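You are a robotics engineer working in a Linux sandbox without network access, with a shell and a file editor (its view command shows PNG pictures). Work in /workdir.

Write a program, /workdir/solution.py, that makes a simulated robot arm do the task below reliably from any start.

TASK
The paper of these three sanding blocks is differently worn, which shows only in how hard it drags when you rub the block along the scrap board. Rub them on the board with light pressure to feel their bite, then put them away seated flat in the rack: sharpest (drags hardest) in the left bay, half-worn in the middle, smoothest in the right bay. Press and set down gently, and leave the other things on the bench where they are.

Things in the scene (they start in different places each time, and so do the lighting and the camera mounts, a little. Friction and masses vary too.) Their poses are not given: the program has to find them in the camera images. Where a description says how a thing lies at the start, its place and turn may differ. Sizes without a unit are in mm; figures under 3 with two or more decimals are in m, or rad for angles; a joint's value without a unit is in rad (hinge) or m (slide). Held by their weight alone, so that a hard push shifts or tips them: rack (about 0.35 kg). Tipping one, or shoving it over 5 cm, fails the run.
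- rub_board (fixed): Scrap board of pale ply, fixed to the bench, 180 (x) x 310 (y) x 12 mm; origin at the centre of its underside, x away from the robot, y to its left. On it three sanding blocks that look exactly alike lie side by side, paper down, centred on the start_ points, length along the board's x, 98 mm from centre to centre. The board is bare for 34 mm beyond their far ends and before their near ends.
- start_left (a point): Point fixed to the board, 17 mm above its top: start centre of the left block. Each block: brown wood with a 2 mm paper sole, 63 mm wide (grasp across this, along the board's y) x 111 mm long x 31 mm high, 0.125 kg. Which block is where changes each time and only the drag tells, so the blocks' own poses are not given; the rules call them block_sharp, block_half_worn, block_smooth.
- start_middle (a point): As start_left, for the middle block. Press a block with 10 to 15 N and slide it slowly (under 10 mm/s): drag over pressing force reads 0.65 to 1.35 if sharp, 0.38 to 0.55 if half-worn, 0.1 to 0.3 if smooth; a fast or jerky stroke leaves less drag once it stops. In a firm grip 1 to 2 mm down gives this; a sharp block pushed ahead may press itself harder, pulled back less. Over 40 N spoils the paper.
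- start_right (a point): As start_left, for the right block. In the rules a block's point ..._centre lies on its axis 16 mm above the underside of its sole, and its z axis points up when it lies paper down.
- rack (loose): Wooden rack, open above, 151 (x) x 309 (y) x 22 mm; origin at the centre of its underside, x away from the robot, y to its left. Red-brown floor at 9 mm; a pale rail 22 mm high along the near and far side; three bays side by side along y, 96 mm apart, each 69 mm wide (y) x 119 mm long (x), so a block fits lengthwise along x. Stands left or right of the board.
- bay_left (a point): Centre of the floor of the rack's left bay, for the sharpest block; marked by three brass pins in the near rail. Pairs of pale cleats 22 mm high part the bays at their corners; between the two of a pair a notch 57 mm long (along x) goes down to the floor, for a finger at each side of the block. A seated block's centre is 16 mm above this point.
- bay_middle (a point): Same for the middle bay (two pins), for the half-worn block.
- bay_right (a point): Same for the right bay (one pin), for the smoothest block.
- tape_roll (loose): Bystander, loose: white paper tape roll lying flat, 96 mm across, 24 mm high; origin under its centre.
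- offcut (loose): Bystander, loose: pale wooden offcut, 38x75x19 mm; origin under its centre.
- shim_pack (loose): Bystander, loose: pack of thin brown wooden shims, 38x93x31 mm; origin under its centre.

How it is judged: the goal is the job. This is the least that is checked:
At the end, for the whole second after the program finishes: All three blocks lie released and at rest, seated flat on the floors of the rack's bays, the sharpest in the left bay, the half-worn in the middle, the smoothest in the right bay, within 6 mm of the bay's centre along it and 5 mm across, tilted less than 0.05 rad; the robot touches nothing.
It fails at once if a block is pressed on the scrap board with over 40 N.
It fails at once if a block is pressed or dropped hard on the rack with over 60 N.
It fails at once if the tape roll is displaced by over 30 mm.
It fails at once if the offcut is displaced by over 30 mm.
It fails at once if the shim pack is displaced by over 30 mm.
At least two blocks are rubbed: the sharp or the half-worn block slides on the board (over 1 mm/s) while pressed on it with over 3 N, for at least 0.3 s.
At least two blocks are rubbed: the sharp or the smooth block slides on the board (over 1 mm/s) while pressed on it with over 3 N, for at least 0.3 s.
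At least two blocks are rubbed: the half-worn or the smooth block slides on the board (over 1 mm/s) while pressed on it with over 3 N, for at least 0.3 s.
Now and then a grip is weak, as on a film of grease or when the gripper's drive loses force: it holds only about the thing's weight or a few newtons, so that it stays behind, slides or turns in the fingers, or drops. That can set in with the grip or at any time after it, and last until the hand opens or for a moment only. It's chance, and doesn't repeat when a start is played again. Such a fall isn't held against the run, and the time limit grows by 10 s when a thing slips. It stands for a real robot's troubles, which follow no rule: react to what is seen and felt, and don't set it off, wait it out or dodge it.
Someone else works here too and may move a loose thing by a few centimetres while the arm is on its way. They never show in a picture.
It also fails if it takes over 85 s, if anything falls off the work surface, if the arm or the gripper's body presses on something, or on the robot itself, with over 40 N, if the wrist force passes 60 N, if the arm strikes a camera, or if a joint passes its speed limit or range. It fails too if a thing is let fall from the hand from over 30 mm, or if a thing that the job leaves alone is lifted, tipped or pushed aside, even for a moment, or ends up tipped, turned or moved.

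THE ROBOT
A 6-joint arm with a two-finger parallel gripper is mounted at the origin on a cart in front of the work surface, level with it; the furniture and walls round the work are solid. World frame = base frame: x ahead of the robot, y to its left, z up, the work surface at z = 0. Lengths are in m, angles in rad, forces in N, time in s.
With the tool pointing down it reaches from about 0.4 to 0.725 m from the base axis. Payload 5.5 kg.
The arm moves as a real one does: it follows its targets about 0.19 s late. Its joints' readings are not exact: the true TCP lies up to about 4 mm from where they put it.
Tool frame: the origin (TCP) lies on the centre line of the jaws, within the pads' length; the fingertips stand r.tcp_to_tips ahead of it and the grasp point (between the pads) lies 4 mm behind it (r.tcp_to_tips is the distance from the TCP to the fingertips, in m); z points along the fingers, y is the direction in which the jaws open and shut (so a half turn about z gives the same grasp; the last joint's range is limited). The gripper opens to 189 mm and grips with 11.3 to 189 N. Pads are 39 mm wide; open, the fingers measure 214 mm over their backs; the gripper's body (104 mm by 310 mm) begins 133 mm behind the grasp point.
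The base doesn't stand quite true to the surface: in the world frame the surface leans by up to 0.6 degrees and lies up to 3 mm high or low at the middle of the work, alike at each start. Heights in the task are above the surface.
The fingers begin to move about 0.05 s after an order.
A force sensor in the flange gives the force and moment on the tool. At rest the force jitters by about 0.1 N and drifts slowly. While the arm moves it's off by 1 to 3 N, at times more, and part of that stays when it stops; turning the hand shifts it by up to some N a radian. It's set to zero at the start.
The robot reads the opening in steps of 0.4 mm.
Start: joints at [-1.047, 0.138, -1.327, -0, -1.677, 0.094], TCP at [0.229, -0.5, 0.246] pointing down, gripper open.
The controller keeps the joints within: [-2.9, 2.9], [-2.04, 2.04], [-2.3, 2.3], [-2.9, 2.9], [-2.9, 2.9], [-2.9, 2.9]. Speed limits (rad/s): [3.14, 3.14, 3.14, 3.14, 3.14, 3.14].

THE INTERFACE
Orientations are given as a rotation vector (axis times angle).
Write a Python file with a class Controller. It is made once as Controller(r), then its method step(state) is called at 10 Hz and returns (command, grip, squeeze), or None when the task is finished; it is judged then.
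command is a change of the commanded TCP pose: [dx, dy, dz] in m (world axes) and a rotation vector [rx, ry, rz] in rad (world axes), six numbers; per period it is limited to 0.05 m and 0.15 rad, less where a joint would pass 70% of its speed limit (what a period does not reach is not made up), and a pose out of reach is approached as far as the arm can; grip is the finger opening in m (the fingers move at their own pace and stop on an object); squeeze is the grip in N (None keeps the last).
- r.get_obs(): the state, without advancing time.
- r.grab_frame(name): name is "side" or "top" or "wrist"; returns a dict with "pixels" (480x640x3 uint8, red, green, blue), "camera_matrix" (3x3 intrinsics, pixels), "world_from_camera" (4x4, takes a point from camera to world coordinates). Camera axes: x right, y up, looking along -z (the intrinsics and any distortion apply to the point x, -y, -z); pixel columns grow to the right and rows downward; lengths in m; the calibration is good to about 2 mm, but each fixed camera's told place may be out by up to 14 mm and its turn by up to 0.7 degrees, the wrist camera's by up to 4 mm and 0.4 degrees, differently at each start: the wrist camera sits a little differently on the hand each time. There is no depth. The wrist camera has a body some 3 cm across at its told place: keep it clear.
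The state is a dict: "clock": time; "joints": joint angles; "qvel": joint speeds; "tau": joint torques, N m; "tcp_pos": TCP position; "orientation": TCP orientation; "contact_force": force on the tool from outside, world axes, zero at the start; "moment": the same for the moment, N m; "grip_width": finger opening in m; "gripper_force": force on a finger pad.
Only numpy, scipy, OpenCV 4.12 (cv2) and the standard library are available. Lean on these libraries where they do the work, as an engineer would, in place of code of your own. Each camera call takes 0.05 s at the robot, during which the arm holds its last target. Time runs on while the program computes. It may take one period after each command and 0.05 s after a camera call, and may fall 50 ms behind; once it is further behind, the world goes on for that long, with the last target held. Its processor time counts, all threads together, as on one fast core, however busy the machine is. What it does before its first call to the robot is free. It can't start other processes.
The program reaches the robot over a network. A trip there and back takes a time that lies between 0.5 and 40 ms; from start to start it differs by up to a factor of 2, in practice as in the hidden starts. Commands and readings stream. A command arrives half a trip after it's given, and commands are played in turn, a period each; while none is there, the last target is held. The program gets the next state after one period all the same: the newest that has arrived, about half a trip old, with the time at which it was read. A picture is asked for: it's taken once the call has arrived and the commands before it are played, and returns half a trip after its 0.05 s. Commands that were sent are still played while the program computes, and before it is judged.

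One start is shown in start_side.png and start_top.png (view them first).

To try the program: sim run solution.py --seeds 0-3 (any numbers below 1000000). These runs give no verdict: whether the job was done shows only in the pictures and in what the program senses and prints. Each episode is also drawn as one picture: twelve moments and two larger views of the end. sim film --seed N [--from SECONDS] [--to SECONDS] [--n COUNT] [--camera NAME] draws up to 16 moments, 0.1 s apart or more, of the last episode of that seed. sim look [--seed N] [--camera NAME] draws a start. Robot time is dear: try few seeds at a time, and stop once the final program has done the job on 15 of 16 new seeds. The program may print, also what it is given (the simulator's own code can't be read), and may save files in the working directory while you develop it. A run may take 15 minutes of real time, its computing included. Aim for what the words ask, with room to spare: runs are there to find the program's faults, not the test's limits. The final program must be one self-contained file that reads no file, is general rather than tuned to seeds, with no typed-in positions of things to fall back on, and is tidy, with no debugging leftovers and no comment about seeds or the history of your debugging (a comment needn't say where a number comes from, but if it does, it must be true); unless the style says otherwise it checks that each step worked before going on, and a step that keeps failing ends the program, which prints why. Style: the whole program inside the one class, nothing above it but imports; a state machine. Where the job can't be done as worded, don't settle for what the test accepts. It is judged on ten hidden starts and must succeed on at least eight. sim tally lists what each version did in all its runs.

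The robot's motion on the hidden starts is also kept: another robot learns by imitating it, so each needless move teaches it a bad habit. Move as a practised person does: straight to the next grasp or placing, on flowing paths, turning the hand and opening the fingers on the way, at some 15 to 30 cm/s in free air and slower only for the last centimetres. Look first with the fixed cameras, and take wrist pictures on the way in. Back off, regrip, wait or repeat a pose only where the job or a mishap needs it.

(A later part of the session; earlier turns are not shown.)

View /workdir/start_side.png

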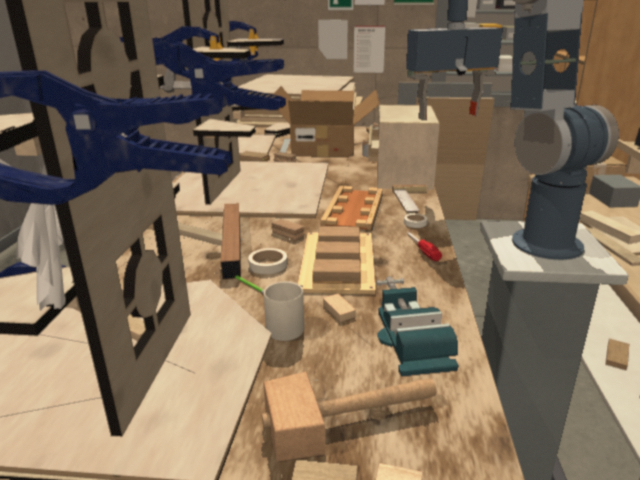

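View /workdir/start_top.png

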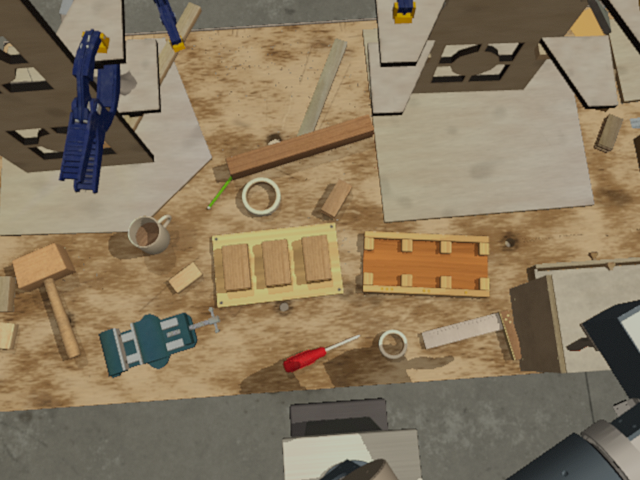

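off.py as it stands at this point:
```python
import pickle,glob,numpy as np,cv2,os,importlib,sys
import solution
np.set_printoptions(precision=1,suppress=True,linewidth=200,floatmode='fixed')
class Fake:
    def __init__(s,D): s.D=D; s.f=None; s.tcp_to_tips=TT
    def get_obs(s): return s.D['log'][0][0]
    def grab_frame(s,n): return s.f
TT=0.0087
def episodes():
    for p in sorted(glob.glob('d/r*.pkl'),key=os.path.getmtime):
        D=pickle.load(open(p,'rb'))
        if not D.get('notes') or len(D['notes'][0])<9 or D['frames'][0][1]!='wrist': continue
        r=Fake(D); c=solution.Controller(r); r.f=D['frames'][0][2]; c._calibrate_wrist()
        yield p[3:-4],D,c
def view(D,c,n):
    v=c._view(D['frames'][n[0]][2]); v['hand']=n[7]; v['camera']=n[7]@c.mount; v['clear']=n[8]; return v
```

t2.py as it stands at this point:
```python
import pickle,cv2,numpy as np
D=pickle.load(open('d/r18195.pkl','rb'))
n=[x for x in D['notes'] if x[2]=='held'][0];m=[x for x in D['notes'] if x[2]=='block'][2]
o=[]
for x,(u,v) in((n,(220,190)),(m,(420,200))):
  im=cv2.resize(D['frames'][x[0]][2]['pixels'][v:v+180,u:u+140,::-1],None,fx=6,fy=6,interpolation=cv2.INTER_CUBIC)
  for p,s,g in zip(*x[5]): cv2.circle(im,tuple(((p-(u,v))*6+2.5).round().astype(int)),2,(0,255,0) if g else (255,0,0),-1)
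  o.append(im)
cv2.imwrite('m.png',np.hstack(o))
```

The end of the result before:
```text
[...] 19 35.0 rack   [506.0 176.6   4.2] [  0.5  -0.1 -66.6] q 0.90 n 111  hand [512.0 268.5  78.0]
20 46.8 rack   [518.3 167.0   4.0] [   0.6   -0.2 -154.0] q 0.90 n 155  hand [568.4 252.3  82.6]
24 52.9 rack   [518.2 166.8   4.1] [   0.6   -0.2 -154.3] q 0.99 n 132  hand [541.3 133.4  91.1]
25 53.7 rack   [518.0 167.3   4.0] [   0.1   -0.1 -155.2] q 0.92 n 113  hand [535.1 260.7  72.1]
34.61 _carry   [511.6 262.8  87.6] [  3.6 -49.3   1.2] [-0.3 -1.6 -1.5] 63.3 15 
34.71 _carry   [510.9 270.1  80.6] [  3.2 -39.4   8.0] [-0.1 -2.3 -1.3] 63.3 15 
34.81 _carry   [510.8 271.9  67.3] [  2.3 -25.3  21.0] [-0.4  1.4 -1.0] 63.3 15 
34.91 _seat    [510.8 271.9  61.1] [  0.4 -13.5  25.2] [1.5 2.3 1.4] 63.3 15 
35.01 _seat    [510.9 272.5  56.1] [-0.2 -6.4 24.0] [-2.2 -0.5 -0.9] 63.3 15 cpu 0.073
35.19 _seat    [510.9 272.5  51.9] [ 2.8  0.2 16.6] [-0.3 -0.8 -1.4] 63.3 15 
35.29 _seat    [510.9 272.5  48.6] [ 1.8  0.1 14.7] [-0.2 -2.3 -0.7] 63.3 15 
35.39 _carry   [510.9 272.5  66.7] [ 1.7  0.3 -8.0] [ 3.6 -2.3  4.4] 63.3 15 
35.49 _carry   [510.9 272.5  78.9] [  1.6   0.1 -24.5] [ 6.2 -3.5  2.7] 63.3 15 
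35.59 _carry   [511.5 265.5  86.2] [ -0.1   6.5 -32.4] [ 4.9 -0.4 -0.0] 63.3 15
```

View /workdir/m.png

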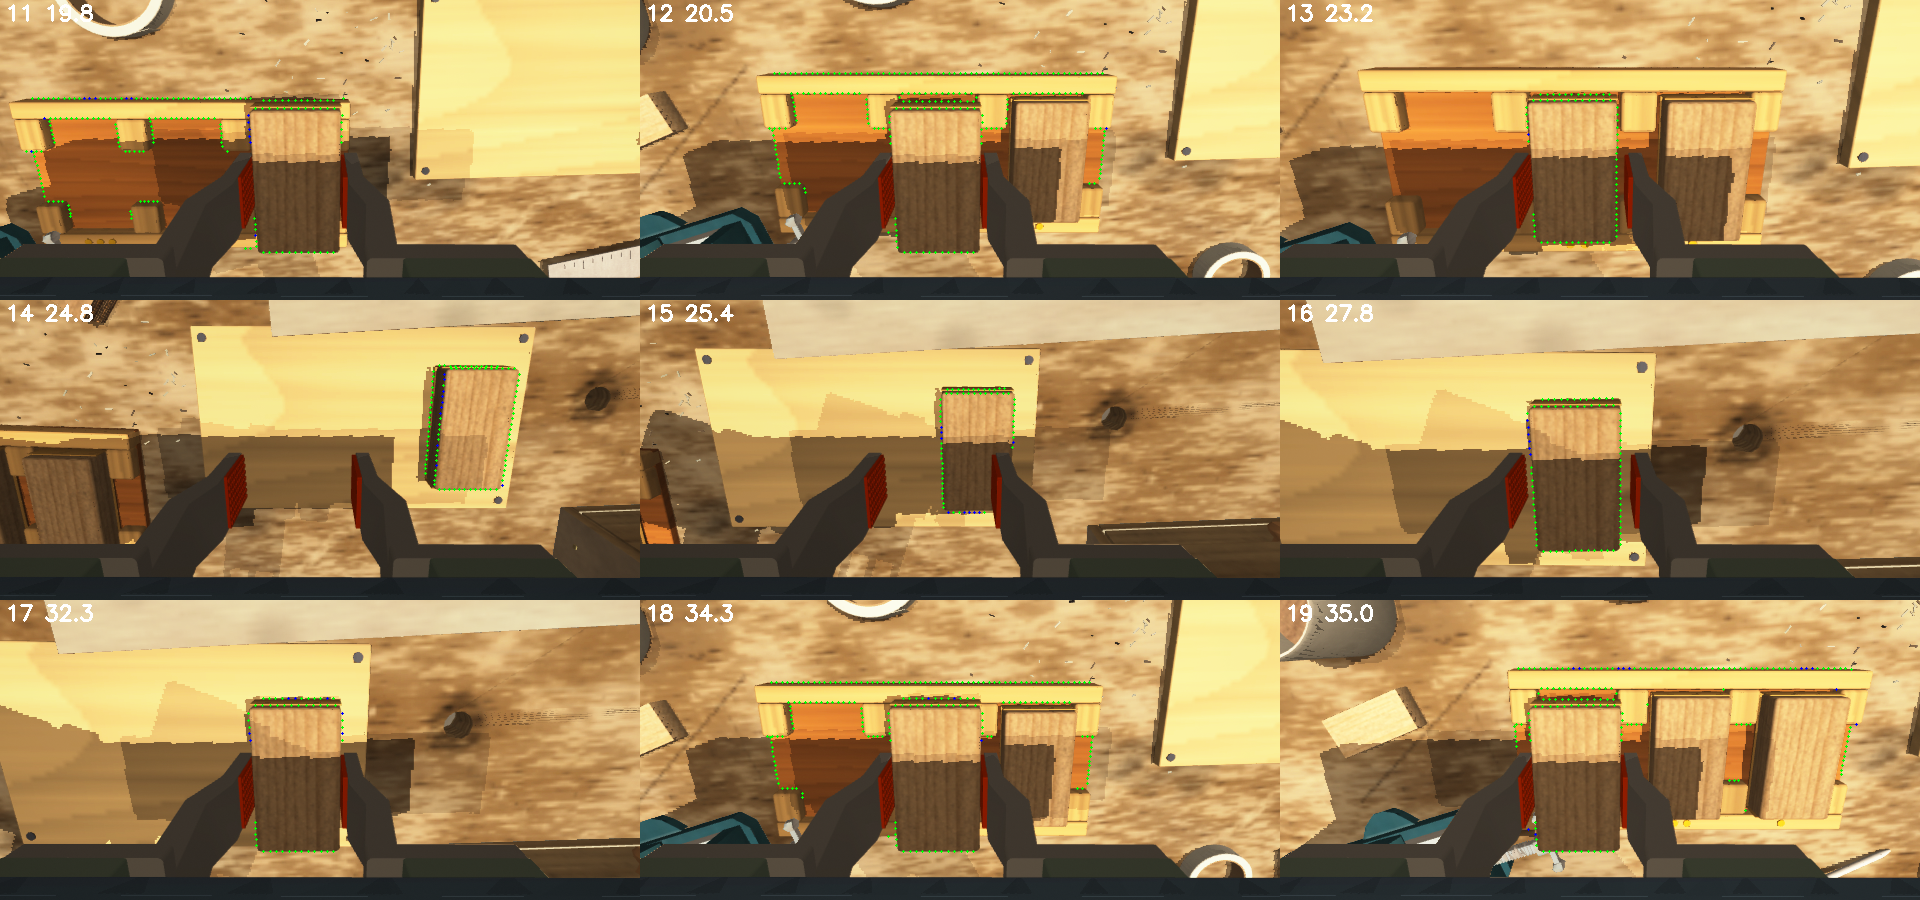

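```bash
cd /workdir && python - <<'EOF'
from off import *
ims=[]
for id,D,c in episodes():
    if id not in('98216','13074'): continue
    for n in [n for n in D['notes'] if n[2]=='rack'][2:5:1]:
        v=view(D,c,n)
        im=cv2.resize(D['frames'][n[0]][2]['pixels'][...,::-1],None,fx=2,fy=2)
        cs,_=cv2.findContours(cv2.resize(n[8],None,fx=2,fy=2),cv2.RETR_LIST,cv2.CHAIN_APPROX_NONE)
        cv2.drawContours(im,cs,-1,(255,0,0),1)
        for z,col in ((.043,(0,255,0)),(.032,(0,0,255))):
          P=np.array([(.058,.015),(.058,.038),(.025,.038),(.025,.06),(-.025,.06),(-.025,.038),(-.058,.038),(-.058,.015)])
          at=c._project(v,c._apply(n[3],np.c_[P+(0,.096),np.full(8,z)]))*2
          cv2.polylines(im,[at.round().astype(np.int32)],True,col,1)
        ims.append(im[300:780,:640])
cv2.imwrite('m.png',np.vstack([np.hstack(ims[i:i+3]) for i in (0,3)]))
EOF
```

View /workdir/m.png

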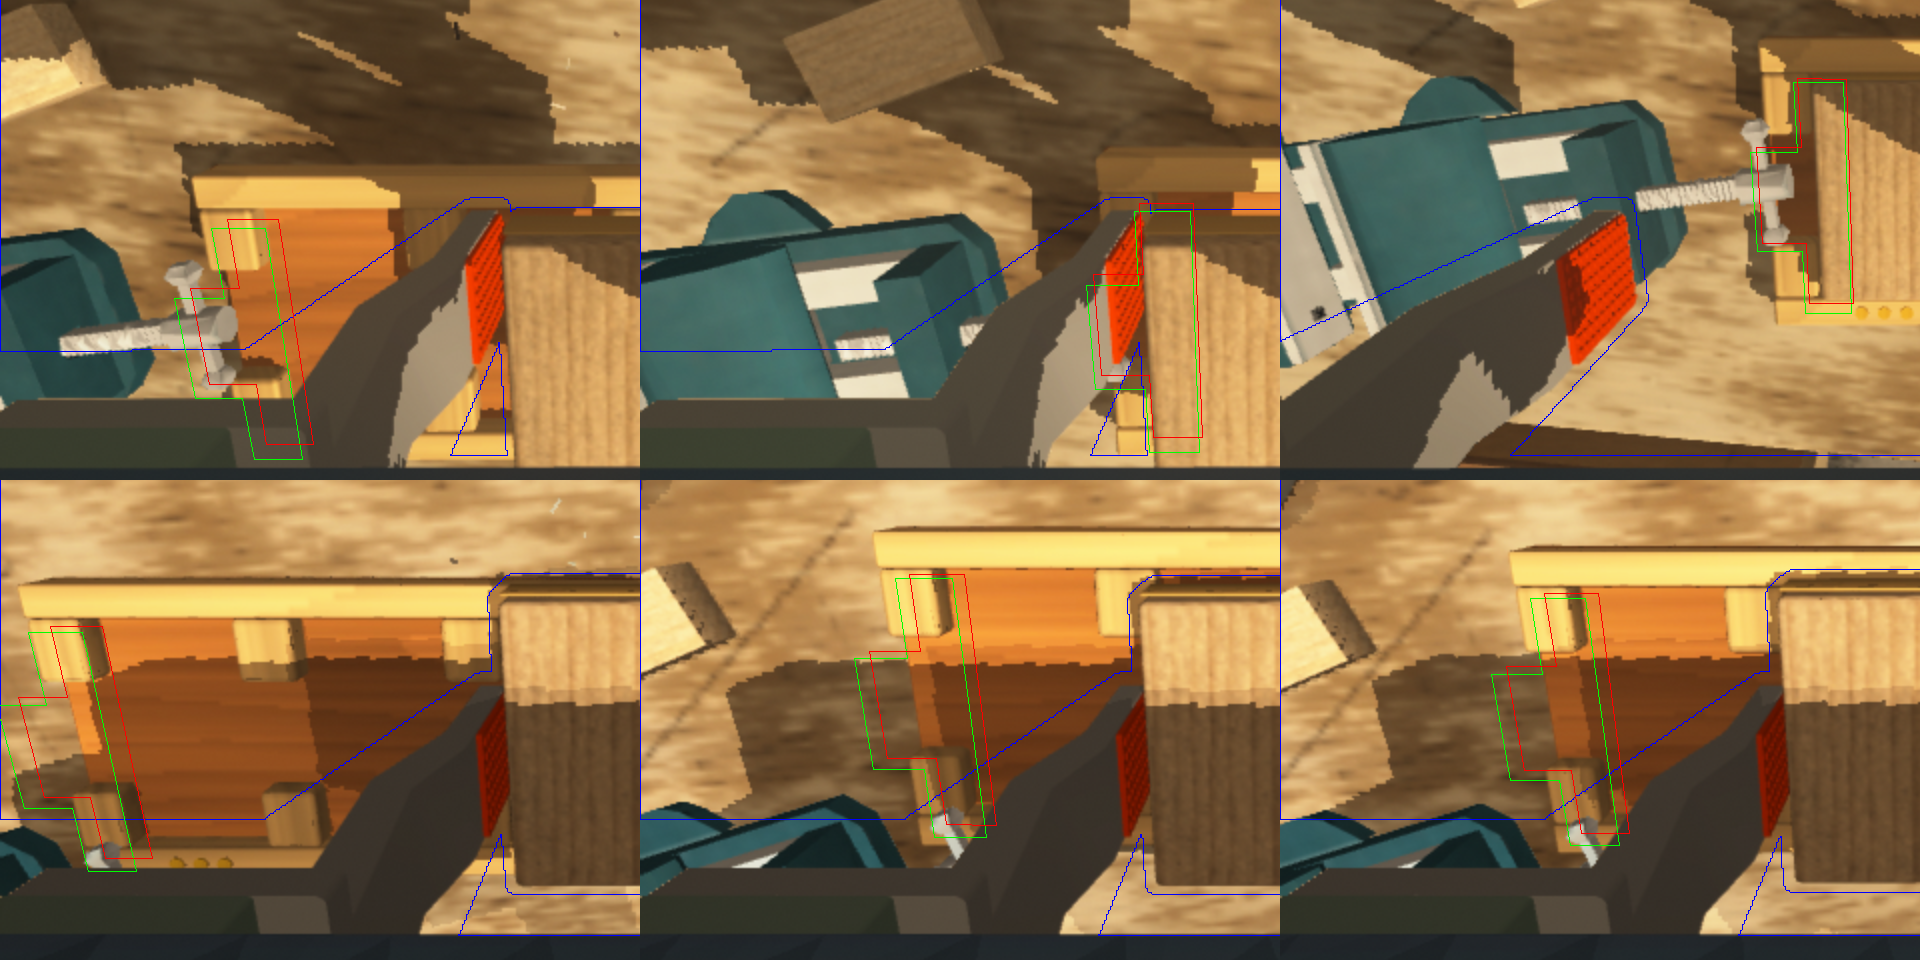

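```bash
cd /workdir && cat > t1.py <<'EOF'
from off import *
ims=[]
def mask(self,view,width):
    view['clear']=np.ones((480,640),np.uint8); hand=view['hand']
    view["clear"][378:] = 0
    half=width/2
    for side in (-1, 1):
        pad = self._corners((-0.02, 0.02), side * (half + np.array([0, 0.012])), (-0.008, 0.045))
        root = self._corners((-0.02, 0.016), side * (half + np.array([0, 0.03])), (0.11,))
        slide = self._corners((-0.02, 0.0185), side * (half + np.array([0.005, 0.1])), (0.11, 0.13))
        view = self._hide(view, self._apply(hand, np.vstack([pad, root])), 2)
        view = self._hide(view, self._apply(hand, slide), 2)
    return view
if __name__=='__main__':
  for id,D,c in episodes():
    for n in D['notes'][:1]+D['notes'][-3:-2]+[n for n in D['notes'] if n[2]=='rack' and D['log'][D['frames'][n[0]][0]][0]['grip_width']>.15][:1]:
        st=D['log'][D['frames'][n[0]][0]][0]
        v=mask(c,view(D,c,n),st['grip_width'])
        im=D['frames'][n[0]][2]['pixels'][...,::-1].copy()
        cs,_=cv2.findContours(v['clear'],cv2.RETR_LIST,cv2.CHAIN_APPROX_NONE)
        cv2.drawContours(im,cs,-1,(255,255,0),1)
        ims.append(im[220:400])
  I=ims[-18:]
  cv2.imwrite('m.png',np.vstack([np.hstack(I[i:i+3]) for i in range(0,18,3)]))
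EOF
python t1.py
python - <<'EOF'
from off import *
A=[];B=[]
for id,D,c in episodes():
    L=D['log']; i=0
    while i<len(L):
        if L[i][1]=='_seat':
            j=i
            while j<len(L) and L[j][1]=='_seat': j+=1
            if j<len(L) and L[j][1]=='_release' and j-i>8:
                z0=L[j][0]['tcp_pos'][2]
                F=np.array([l[0]['contact_force'][2] for l in L[i-3:j]])
                for k in range(i,j):
                    gap=L[k][0]['tcp_pos'][2]-z0
                    if gap>.0015:
                        A.append((gap,F[k-i+3]-L[k][3][2],F[k-i+3]-F[:k-i+3].mean(),F[k-i+3]-F[max(0,k-i+3-8):k-i+3].mean()))
            i=j
        i+=1
A=np.array(A)
for lo,hi in((.0015,.007),(.007,.02),(.02,.035),(.035,1)):
    m=(A[:,0]>=lo)&(A[:,0]<hi); print(lo,m.sum(),'mean',A[m,1:].mean(0),'sd',A[m,1:].std(0),'max',A[m,1:].max(0))
EOF
```

View /workdir/m.png

```text
0.0015 519 mean [-0.1  0.1  0.0] sd [0.7 0.6 0.6] max [2.5 3.1 3.0]
0.007 516 mean [-0.3 -0.0 -0.0] sd [0.7 0.6 0.6] max [1.5 1.5 1.7]
0.02 304 mean [-0.3 -0.2 -0.2] sd [0.8 0.8 0.8] max [1.8 2.0 2.0]
0.035 189 mean [-0.1  0.1  0.1] sd [1.1 1.2 1.2] max [3.1 3.6 3.6]
```

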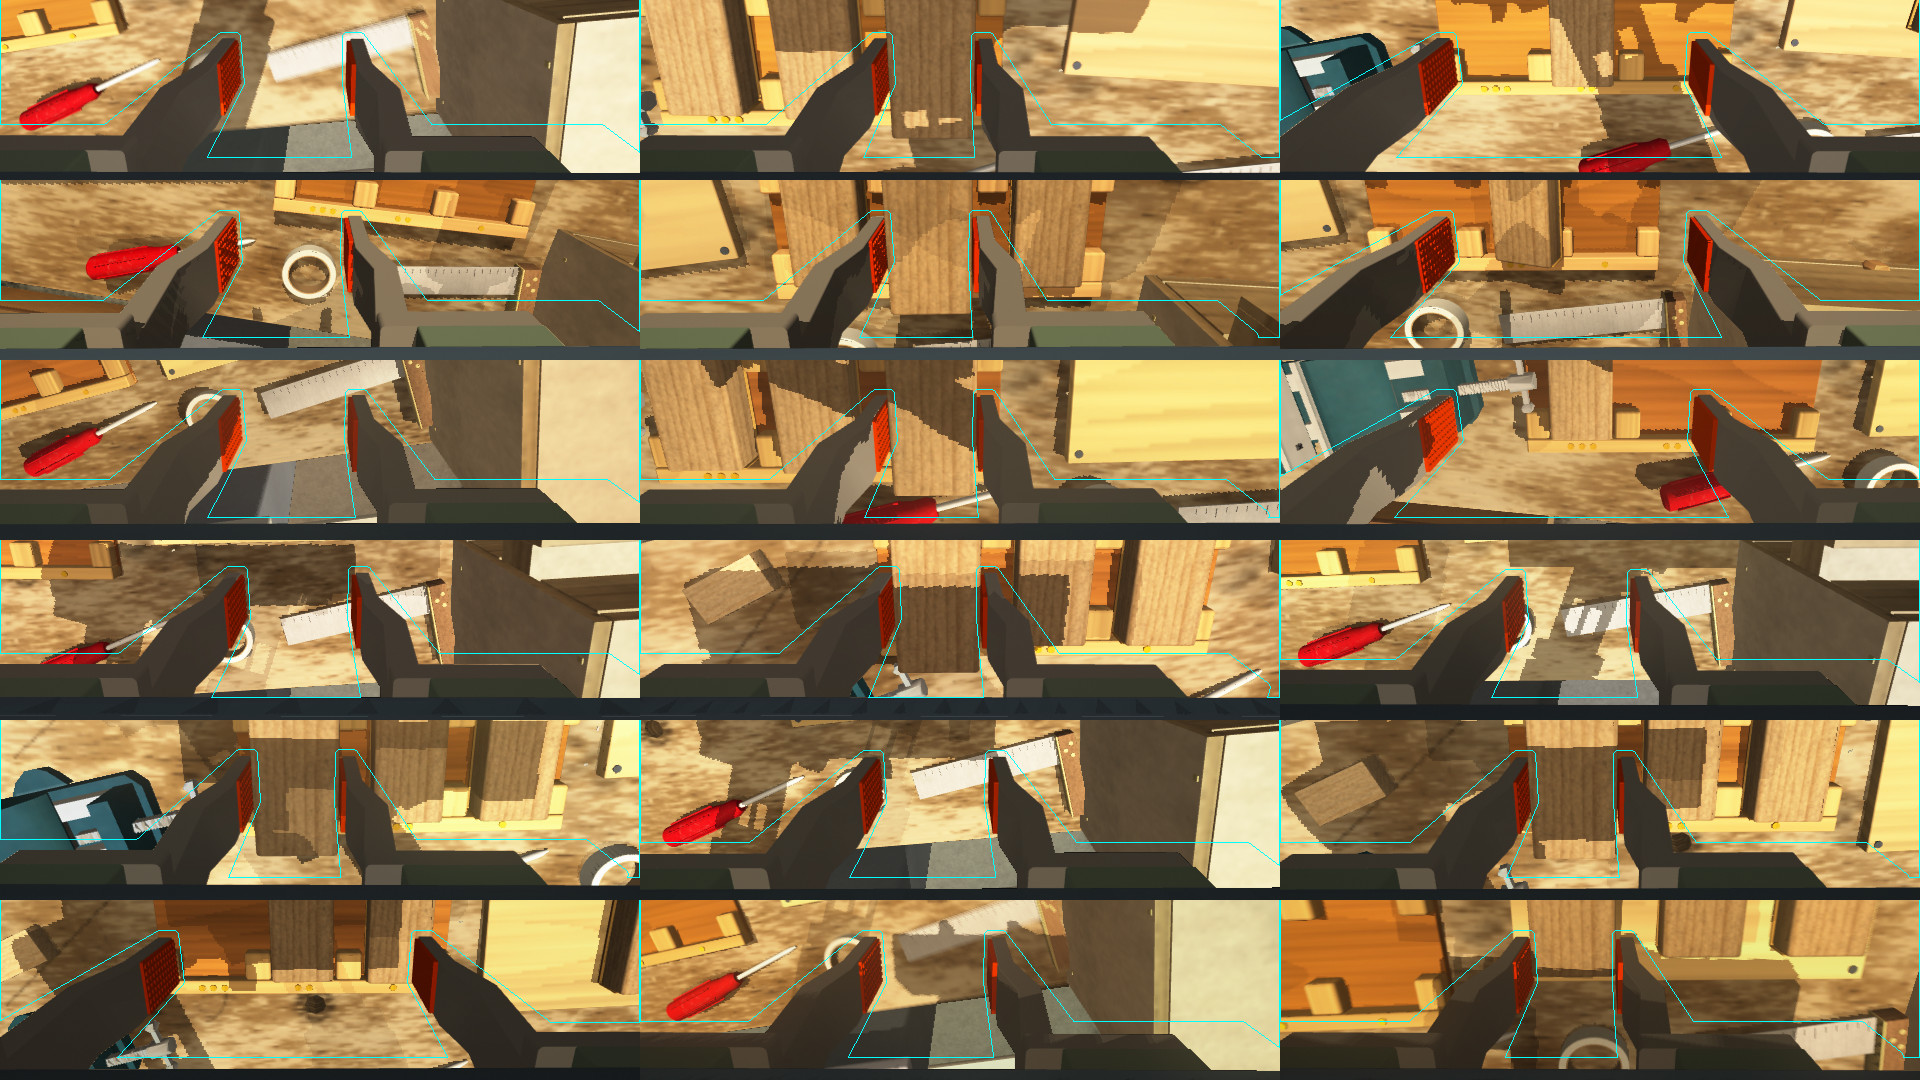

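```bash
cd /workdir && cat > t2.py <<'EOF'
from off import *
import time
for id,D,c in episodes():
    R=[n for n in D['notes'] if n[2]=='rack']
    med=np.median([n[3][:2,3] for n in R],axis=0)
    prior=R[0][3].copy(); prior[:2,3]+=(0.003,0.003); prior[2,3]=np.median([n[3][2,3] for n in R])
    row=[]
    for k,n in enumerate(R):
        v=view(D,c,n); fr=(0.01,0.01,0.004 if k<2 else .0004,.003,.003,.05)
        t=time.process_time()
        m=c._search(v,c.rack_model,prior,(.05,.05),np.radians(np.arange(-12,13,4)))[0]
        t1=time.process_time()
        res=[c._fit(v,c.rack_model,s,fr) for s in (prior,m,m@c._pose(y=.005),m@c._pose(y=-.005))]
        t2=time.process_time()
        q=np.array([r[1] for r in res])+(0.03,0,0,0)
        b=res[q.argmax()]
        e0=np.linalg.norm(n[3][:2,3]-med)*1e3; e1=np.linalg.norm(b[0][:2,3]-med)*1e3
        if e0>2 or e1>2: row.append(f'\n    {k}: old {e0:.1f} q{n[4]:.2f} new {e1:.1f} '+' '.join(f'{np.linalg.norm(r[0][:2,3]-med)*1e3:.0f}/{r[1]:.2f}' for r in res))
        if b[1]>.5: prior=b[0]
    print(id,f'{t1-t:.3f} {t2-t1:.3f}',''.join(row))
EOF
OMP_NUM_THREADS=1 python t2.py
```

```text
90995 0.053 0.026 
82082 0.049 0.027 
22221 0.062 0.029 
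22343 0.052 0.023 
    2: old 2.0 q0.94 new 2.1 2/0.96 2/0.93 2/0.93 2/0.59
51747 0.060 0.030 
22558 0.044 0.024 
    0: old 2.8 q0.90 new 2.9 3/0.90 3/0.90 3/0.90 1/0.57
    3: old 2.0 q0.86 new 1.9 2/0.86 2/0.86 2/0.86 2/0.86
    5: old 2.3 q0.92 new 2.2 2/0.92 2/0.92 2/0.92 2/0.92
26119 0.049 0.027 
36024 0.034 0.018 
50680 0.040 0.016 
83348 0.039 0.016 
29021 0.039 0.018 
    0: old 2.2 q0.72 new 2.1 2/0.74 2/0.73 2/0.64 2/0.74
7543 0.040 0.019 
6612 0.034 0.015 
    0: old 0.7 q0.98 new 10.7 4/0.00 6/0.00 1/0.00 11/0.87
    1: old 1.7 q0.76 new 2.3 12/0.52 2/0.73 2/0.71 3/0.73
    2: old 1.7 q0.83 new 2.0 2/0.83 2/0.83 2/0.83 2/0.83
    5: old 2.5 q0.82 new 2.0 2/0.84 2/0.83 2/0.83 2/0.70
27201 0.039 0.018 
81542 0.050 0.025 
    5: old 9.5 q0.72 new 9.7 3/0.46 10/0.72 10/0.73 10/0.73
    6: old 10.2 q0.72 new 10.3 10/0.74 10/0.74 10/0.74 10/0.73
    7: old 11.1 q0.90 new 11.1 11/0.91 11/0.91 11/0.91 16/0.70
33584 0.057 0.025 
    4: old 2.4 q0.79 new 2.0 2/0.79 2/0.79 2/0.79 2/0.79
    8: old 2.5 q0.50 new 1.8 2/0.63 3/0.50 3/0.53 4/0.38
7960 0.046 0.022 
93503 0.045 0.022 
    0: old 0.6 q0.37 new 3.6 4/0.22 7/0.20 5/0.19 6/0.22
    3: old 5.5 q0.51 new 2.0 2/0.80 37/0.38 37/0.42 38/0.31
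    5: old 2.5 q0.95 new 2.1 2/0.94 2/0.95 8/0.89 2/0.95
    7: old 2.2 q0.65 new 1.5 2/0.81 2/0.66 2/0.65 2/0.66
27897 0.049 0.023 
    0: old 3.9 q0.65 new 3.4 3/0.67 3/0.69 3/0.68 1/0.51
    3: old 4.8 q0.78 new 4.8 1/0.70 5/0.77 5/0.77 1/0.70
    7: old 3.1 q0.72 new 3.3 3/0.72 3/0.72 3/0.72 3/0.72
46856 0.036 0.017 
13074 0.052 0.027 
98216 0.049 0.024 
    6: old 14.6 q0.90 new 14.7 3/0.28 15/0.90 13/0.81 15/0.90
    7: old 14.6 q0.99 new 14.6 15/0.99 15/0.99 15/0.99 15/0.99
    8: old 14.2 q0.92 new 14.2 14/0.92 14/0.92 14/0.92 17/0.73
29526 0.046 0.023 
    2: old 2.2 q0.67 new 1.9 2/0.67 2/0.67 5/0.49 2/0.67
    5: old 29.2 q0.61 new 0.3 0/0.66 29/0.61 26/0.42 29/0.61
    6: old 2.9 q0.58 new 0.1 0/0.66 0/0.65 0/0.66 0/0.66
36906 0.050 0.025 
31037 0.052 0.024 
    2: old 5.1 q0.83 new 4.6 5/0.83 5/0.83 5/0.83 5/0.83
    5: old 5.0 q0.83 new 4.7 5/0.84 5/0.84 5/0.84 5/0.84
```

```bash
cd /workdir && python - <<'EOF'
from off import *
for id,D,c in episodes():
    if id!='31037': continue
    R=[n for n in D['notes'] if n[2]=='rack']; n=R[0]; v=view(D,c,n); ims=[]
    for pose in (n[3],R[2][3],None):
        im=cv2.resize(D['frames'][n[0]][2]['pixels'][170:350,60:500,::-1],None,fx=3,fy=3)
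        if pose is None:
            g=cv2.resize(v['image'][170:350,60:500,0],None,fx=3,fy=3); im=cv2.cvtColor(np.clip(g*300,0,255).astype(np.uint8),cv2.COLOR_GRAY2BGR); pose=R[2][3]
        P,_=c._edges(v,c.rack_model[0],pose)
        for p in (c._project(v,c._apply(pose,P))-(60,170)+.5)*3: cv2.circle(im,tuple(p.astype(int)),2,(255,0,0),-1)
        ims.append(im); print(c._fit(v,c.rack_model,pose,(0.01,0.01,.004,.003,.003,.05)))
    cv2.imwrite('m.png',np.vstack(ims))
EOF
```

View /workdir/m.png

```text
(array([[ 1.0, -0.1, -0.0,  0.5],
       [ 0.1,  1.0, -0.0,  0.2],
       [ 0.0,  0.0,  1.0,  0.0],
       [ 0.0,  0.0,  0.0,  1.0]]), 0.6181818181818182)
(array([[ 1.0, -0.1, -0.0,  0.5],
       [ 0.1,  1.0, -0.0,  0.2],
       [ 0.0,  0.0,  1.0,  0.0],
       [ 0.0,  0.0,  0.0,  1.0]]), 0.5609756097560976)
(array([[ 1.0, -0.1, -0.0,  0.5],
       [ 0.1,  1.0, -0.0,  0.2],
       [ 0.0,  0.0,  1.0,  0.0],
       [ 0.0,  0.0,  0.0,  1.0]]), 0.5609756097560976)
```

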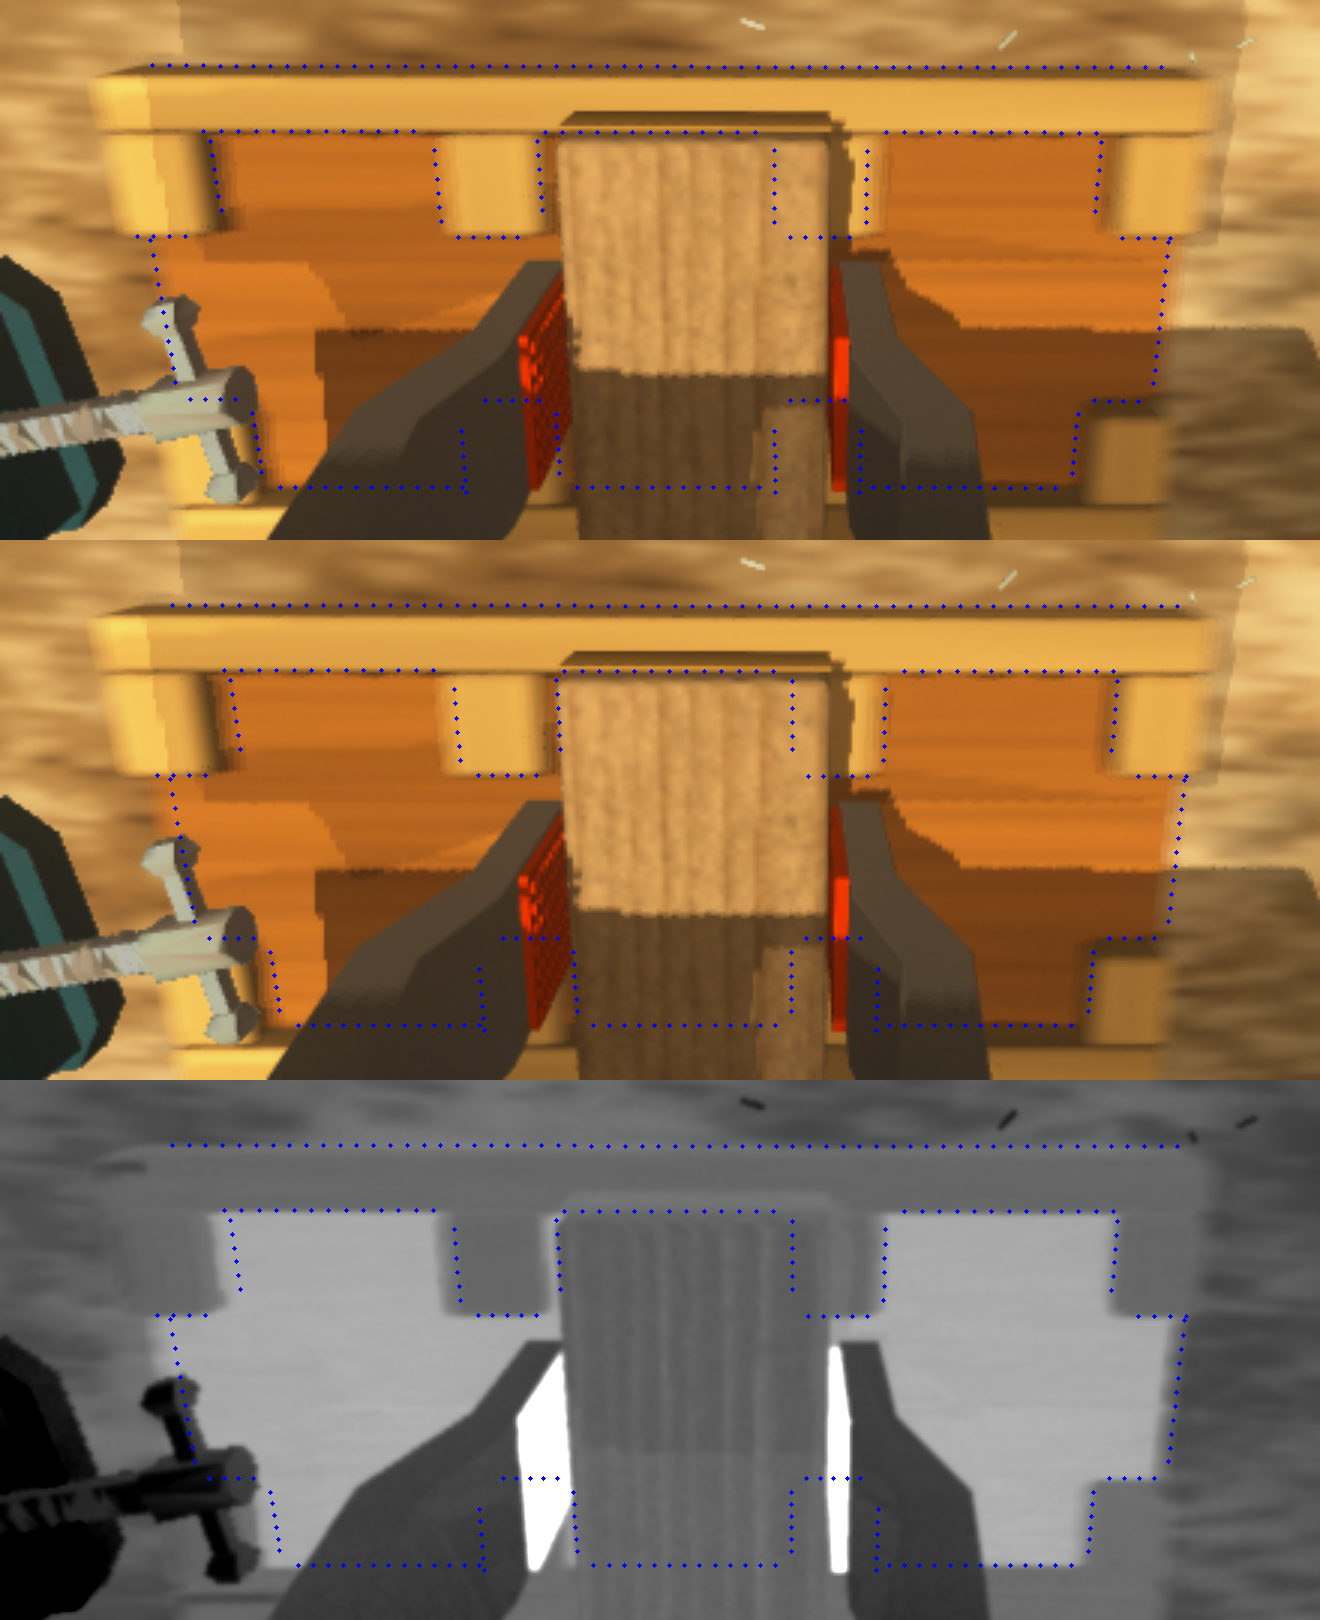

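```bash
cd /workdir && python - <<'EOF'
from off import *
np.set_printoptions(precision=3,floatmode='fixed')
for id,D,c in episodes():
    if id not in('31037','36906','29526'): continue
    R=[n for n in D['notes'] if n[2]=='rack']
    f=D['frames'][R[0][0]][2]; print(id,list(f),f['camera_matrix'].ravel(),'mount diff',(c.mount-c.told_mount)[:3,3]*1e3)
    for n in R[:7]:
        v=view(D,c,n)
        for fr,w in (((.01,.01,.02,.003,.003,.05),(8,5,3,2)),((.01,.01,.02,.1,.1,.05),(8,5,3,2))):
            p,q=c._fit(v,c.rack_model,n[3],fr,w); print('  ',p[:3,3]*1e3,p[:2,2],f'{q:.2f}',end=' |')
        print()
EOF
```

```text
29526 ['pixels', 'camera_matrix', 'world_from_camera'] [341.617   0.000 323.400   0.000 341.617 238.453   0.000   0.000   1.000] mount diff [0.999 2.027 0.866]
   [483.678 119.849   3.508] [-0.000 -0.003] 0.67 |   [483.288 120.067   2.538] [-0.001 -0.015] 0.71 |
   [483.591 120.519   3.594] [-0.001 -0.002] 0.81 |   [483.817 120.154   3.600] [-0.009 -0.011] 0.84 |
   [477.751 119.688  -4.270] [-0.000 -0.000] 0.51 |   [477.347 123.746  -3.243] [ 0.015 -0.062] 0.63 |
   [483.945 119.519   4.218] [-0.000 -0.002] 0.73 |   [483.926 119.473   3.261] [-0.006 -0.015] 0.77 |
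   [483.787 120.524   3.886] [ 0.000 -0.001] 0.81 |   [483.821 120.057   3.734] [-0.001 -0.012] 0.82 |
   [481.043  91.724   4.001] [ 0.000 -0.000] 0.60 |   [480.894  91.381   1.010] [0.064 0.044] 0.60 |
   [480.260 121.382   2.108] [-0.000  0.000] 0.57 |   [479.491 121.750  -1.028] [ 0.004 -0.023] 0.57 |
36906 ['pixels', 'camera_matrix', 'world_from_camera'] [341.617   0.000 323.400   0.000 341.617 238.453   0.000   0.000   1.000] mount diff [ 1.271  0.854 -0.795]
   [560.859 147.135   3.865] [-0.001 -0.002] 0.94 |   [560.847 147.753   3.354] [-0.008 -0.012] 0.95 |
   [561.542 147.660   4.481] [-0.002 -0.003] 0.92 |   [561.522 147.765   3.492] [-0.012 -0.015] 0.96 |
   [561.552 147.275   5.039] [-0.001 -0.002] 0.87 |   [561.398 148.067   3.025] [-0.009 -0.016] 0.87 |
   [561.742 146.669   5.561] [-0.000 -0.002] 0.98 |   [561.261 147.802   2.747] [-0.008 -0.016] 0.99 |
   [561.923 148.267   3.850] [-0.000 -0.001] 0.98 |   [561.991 147.861   3.692] [-0.003 -0.011] 0.98 |
   [562.128 148.632   4.144] [-0.001 -0.001] 0.77 |   [562.181 148.438   4.011] [-0.007 -0.010] 0.77 |
   [561.669 148.637   4.032] [-0.000 -0.002] 0.91 |   [561.705 148.195   3.671] [-0.006 -0.012] 0.91 |
31037 ['pixels', 'camera_matrix', 'world_from_camera'] [341.617   0.000 323.400   0.000 341.617 238.453   0.000   0.000   1.000] mount diff [ 1.537 -0.087  0.456]
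   [460.078 178.001   2.978] [-0.000 -0.000] 0.61 |   [460.464 177.433   3.412] [-0.010 -0.008] 0.63 |
   [459.900 177.908   2.984] [-0.000 -0.000] 0.59 |   [460.293 177.258   2.756] [-0.010 -0.013] 0.59 |
   [460.453 172.752   1.485] [-0.000 -0.001] 0.83 |   [460.842 173.034   2.216] [-0.005 -0.005] 0.83 |
   [459.886 178.141   3.014] [-0.000 -0.000] 0.55 |   [460.028 177.950   3.245] [-0.007 -0.005] 0.56 |
   [459.660 177.707   2.563] [-0.000 -0.000] 0.73 |   [460.058 177.342   2.511] [-0.012 -0.009] 0.73 |
   [460.554 172.884   1.690] [-0.001 -0.001] 0.83 |   [460.953 173.102   2.243] [-0.009 -0.005] 0.84 |
   [459.974 178.143   3.039] [-0.000 -0.000] 0.57 |   [460.039 178.014   3.232] [-0.003 -0.003] 0.57 |
```

```bash
cd /workdir && cat > t3.py <<'EOF'
from off import *
S=np.arange(.95,1.051,.01)
for id,D,c in episodes():
    R=[n for n in D['notes'] if n[2]=='rack' and n[4]>.5][:6]
    V=[view(D,c,n) for n in R]
    row=[]
    for ax in (1,0):
      Q=[]
      for s in S:
        o=c.rack_model[0].copy(); o[:,ax]*=s
        Q.append(np.mean([c._fit(v,(o,)+c.rack_model[1:],n[3],(.01,.01,.0004,.003,.003,.05))[1] for v,n in zip(V,R)]))
      row.append(' '.join(f'{q*100:3.0f}' for q in Q)+f' -> {S[np.argmax(Q)]:.2f}')
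    print(f'{id:6s}',' | '.join(row))
EOF
OMP_NUM_THREADS=1 python t3.py
```

```text
90995   72  72  71  78  81  85  79  74  69  65  64 -> 1.00 |  61  68  74  76  86  85  78  68  66  66  70 -> 0.99
82082   80  80  81  82  90  95  89  86  82  79  76 -> 1.00 |  67  68  69  79  95  95  95  85  81  78  78 -> 1.00
22221   74  77  79  83  89  92  86  81  76  71  70 -> 1.00 |  69  77  80  83  91  92  88  83  77  77  78 -> 1.00
22343   76  76  78  83  89  94  87  82  76  73  71 -> 1.00 |  58  62  69  77  79  94  91  79  75  72  73 -> 1.00
51747   73  78  80  86  92  93  87  80  78  71  71 -> 1.00 |  67  71  77  82  92  93  87  83  80  78  80 -> 1.00
22558   72  73  75  79  87  91  87  78  74  73  73 -> 1.00 |  53  58  64  70  88  91  91  73  70  67  67 -> 1.00
26119   81  82  83  84  90  96  90  87  84  80  78 -> 1.00 |  77  78  83  89  96  96  92  86  82  80  80 -> 1.00
36024   82  83  86  90  94  98  93  88  82  80  78 -> 1.00 |  67  75  79  90  97  98  94  90  87  83  82 -> 1.00
50680   68  69  72  72  78  87  83  79  73  71  68 -> 1.00 |  52  56  58  70  83  87  81  70  67  64  67 -> 1.00
83348   75  75  78  80  89  91  87  80  75  73  71 -> 1.00 |  68  69  72  78  91  91  91  84  80  76  75 -> 1.00
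29021   57  58  60  64  68  71  66  62  60  58  59 -> 1.00 |  55  58  66  69  75  71  63  54  51  50  48 -> 0.99
7543    69  70  73  76  80  84  80  76  75  72  69 -> 1.00 |  52  61  68  76  84  84  82  77  73  69  69 -> 1.00
6612    73  75  75  76  79  70  69  68  61  59  54 -> 0.99 |  52  55  74  82  69  70  83  81  77  59  59 -> 1.01
27201   70  71  72  74  80  86  81  78  73  71  67 -> 1.00 |  67  70  71  78  85  86  85  77  74  71  71 -> 1.00
81542   60  60  60  66  73  80  70  64  60  57  57 -> 1.00 |  46  52  54  63  76  80  77  65  63  59  58 -> 1.00
33584   69  69  69  71  78  83  82  78  72  68  64 -> 1.00 |  66  71  75  82  84  83  81  77  73  70  69 -> 0.99
7960    77  76  78  79  90  94  88  82  78  75  72 -> 1.00 |  67  71  75  79  91  94  92  81  74  71  70 -> 1.00
93503   61  61  63  66  69  73  68  65  63  61  59 -> 1.00 |  64  65  72  68  68  73  72  67  64  62  64 -> 1.00
27897   56  56  60  62  68  75  72  67  62  60  56 -> 1.00 |  53  58  61  65  73  75  73  66  60  58  57 -> 1.00
46856   75  78  79  83  87  92  81  78  74  70  70 -> 1.00 |  67  71  77  86  92  92  86  81  78  78  78 -> 1.00
13074   58  58  58  62  70  73  68  66  62  57  55 -> 1.00 |  55  59  61  64  68  73  71  66  61  59  60 -> 1.00
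98216   78  80  78  83  88  97  91  88  83  78  73 -> 1.00 |  80  81  88  90  96  97  94  91  85  83  82 -> 1.00
29526   56  60  60  63  65  71  67  65  61  55  55 -> 1.00 |  58  58  62  66  72  71  68  65  63  58  58 -> 0.99
36906   74  75  75  75  83  91  88  84  78  71  70 -> 1.00 |  69  73  79  81  91  91  85  79  77  75  74 -> 0.99
31037   53  54  56  60  64  69  64  66  60  55  53 -> 1.00 |  52  58  60  63  67  69  67  63  60  59  58 -> 1.00
```

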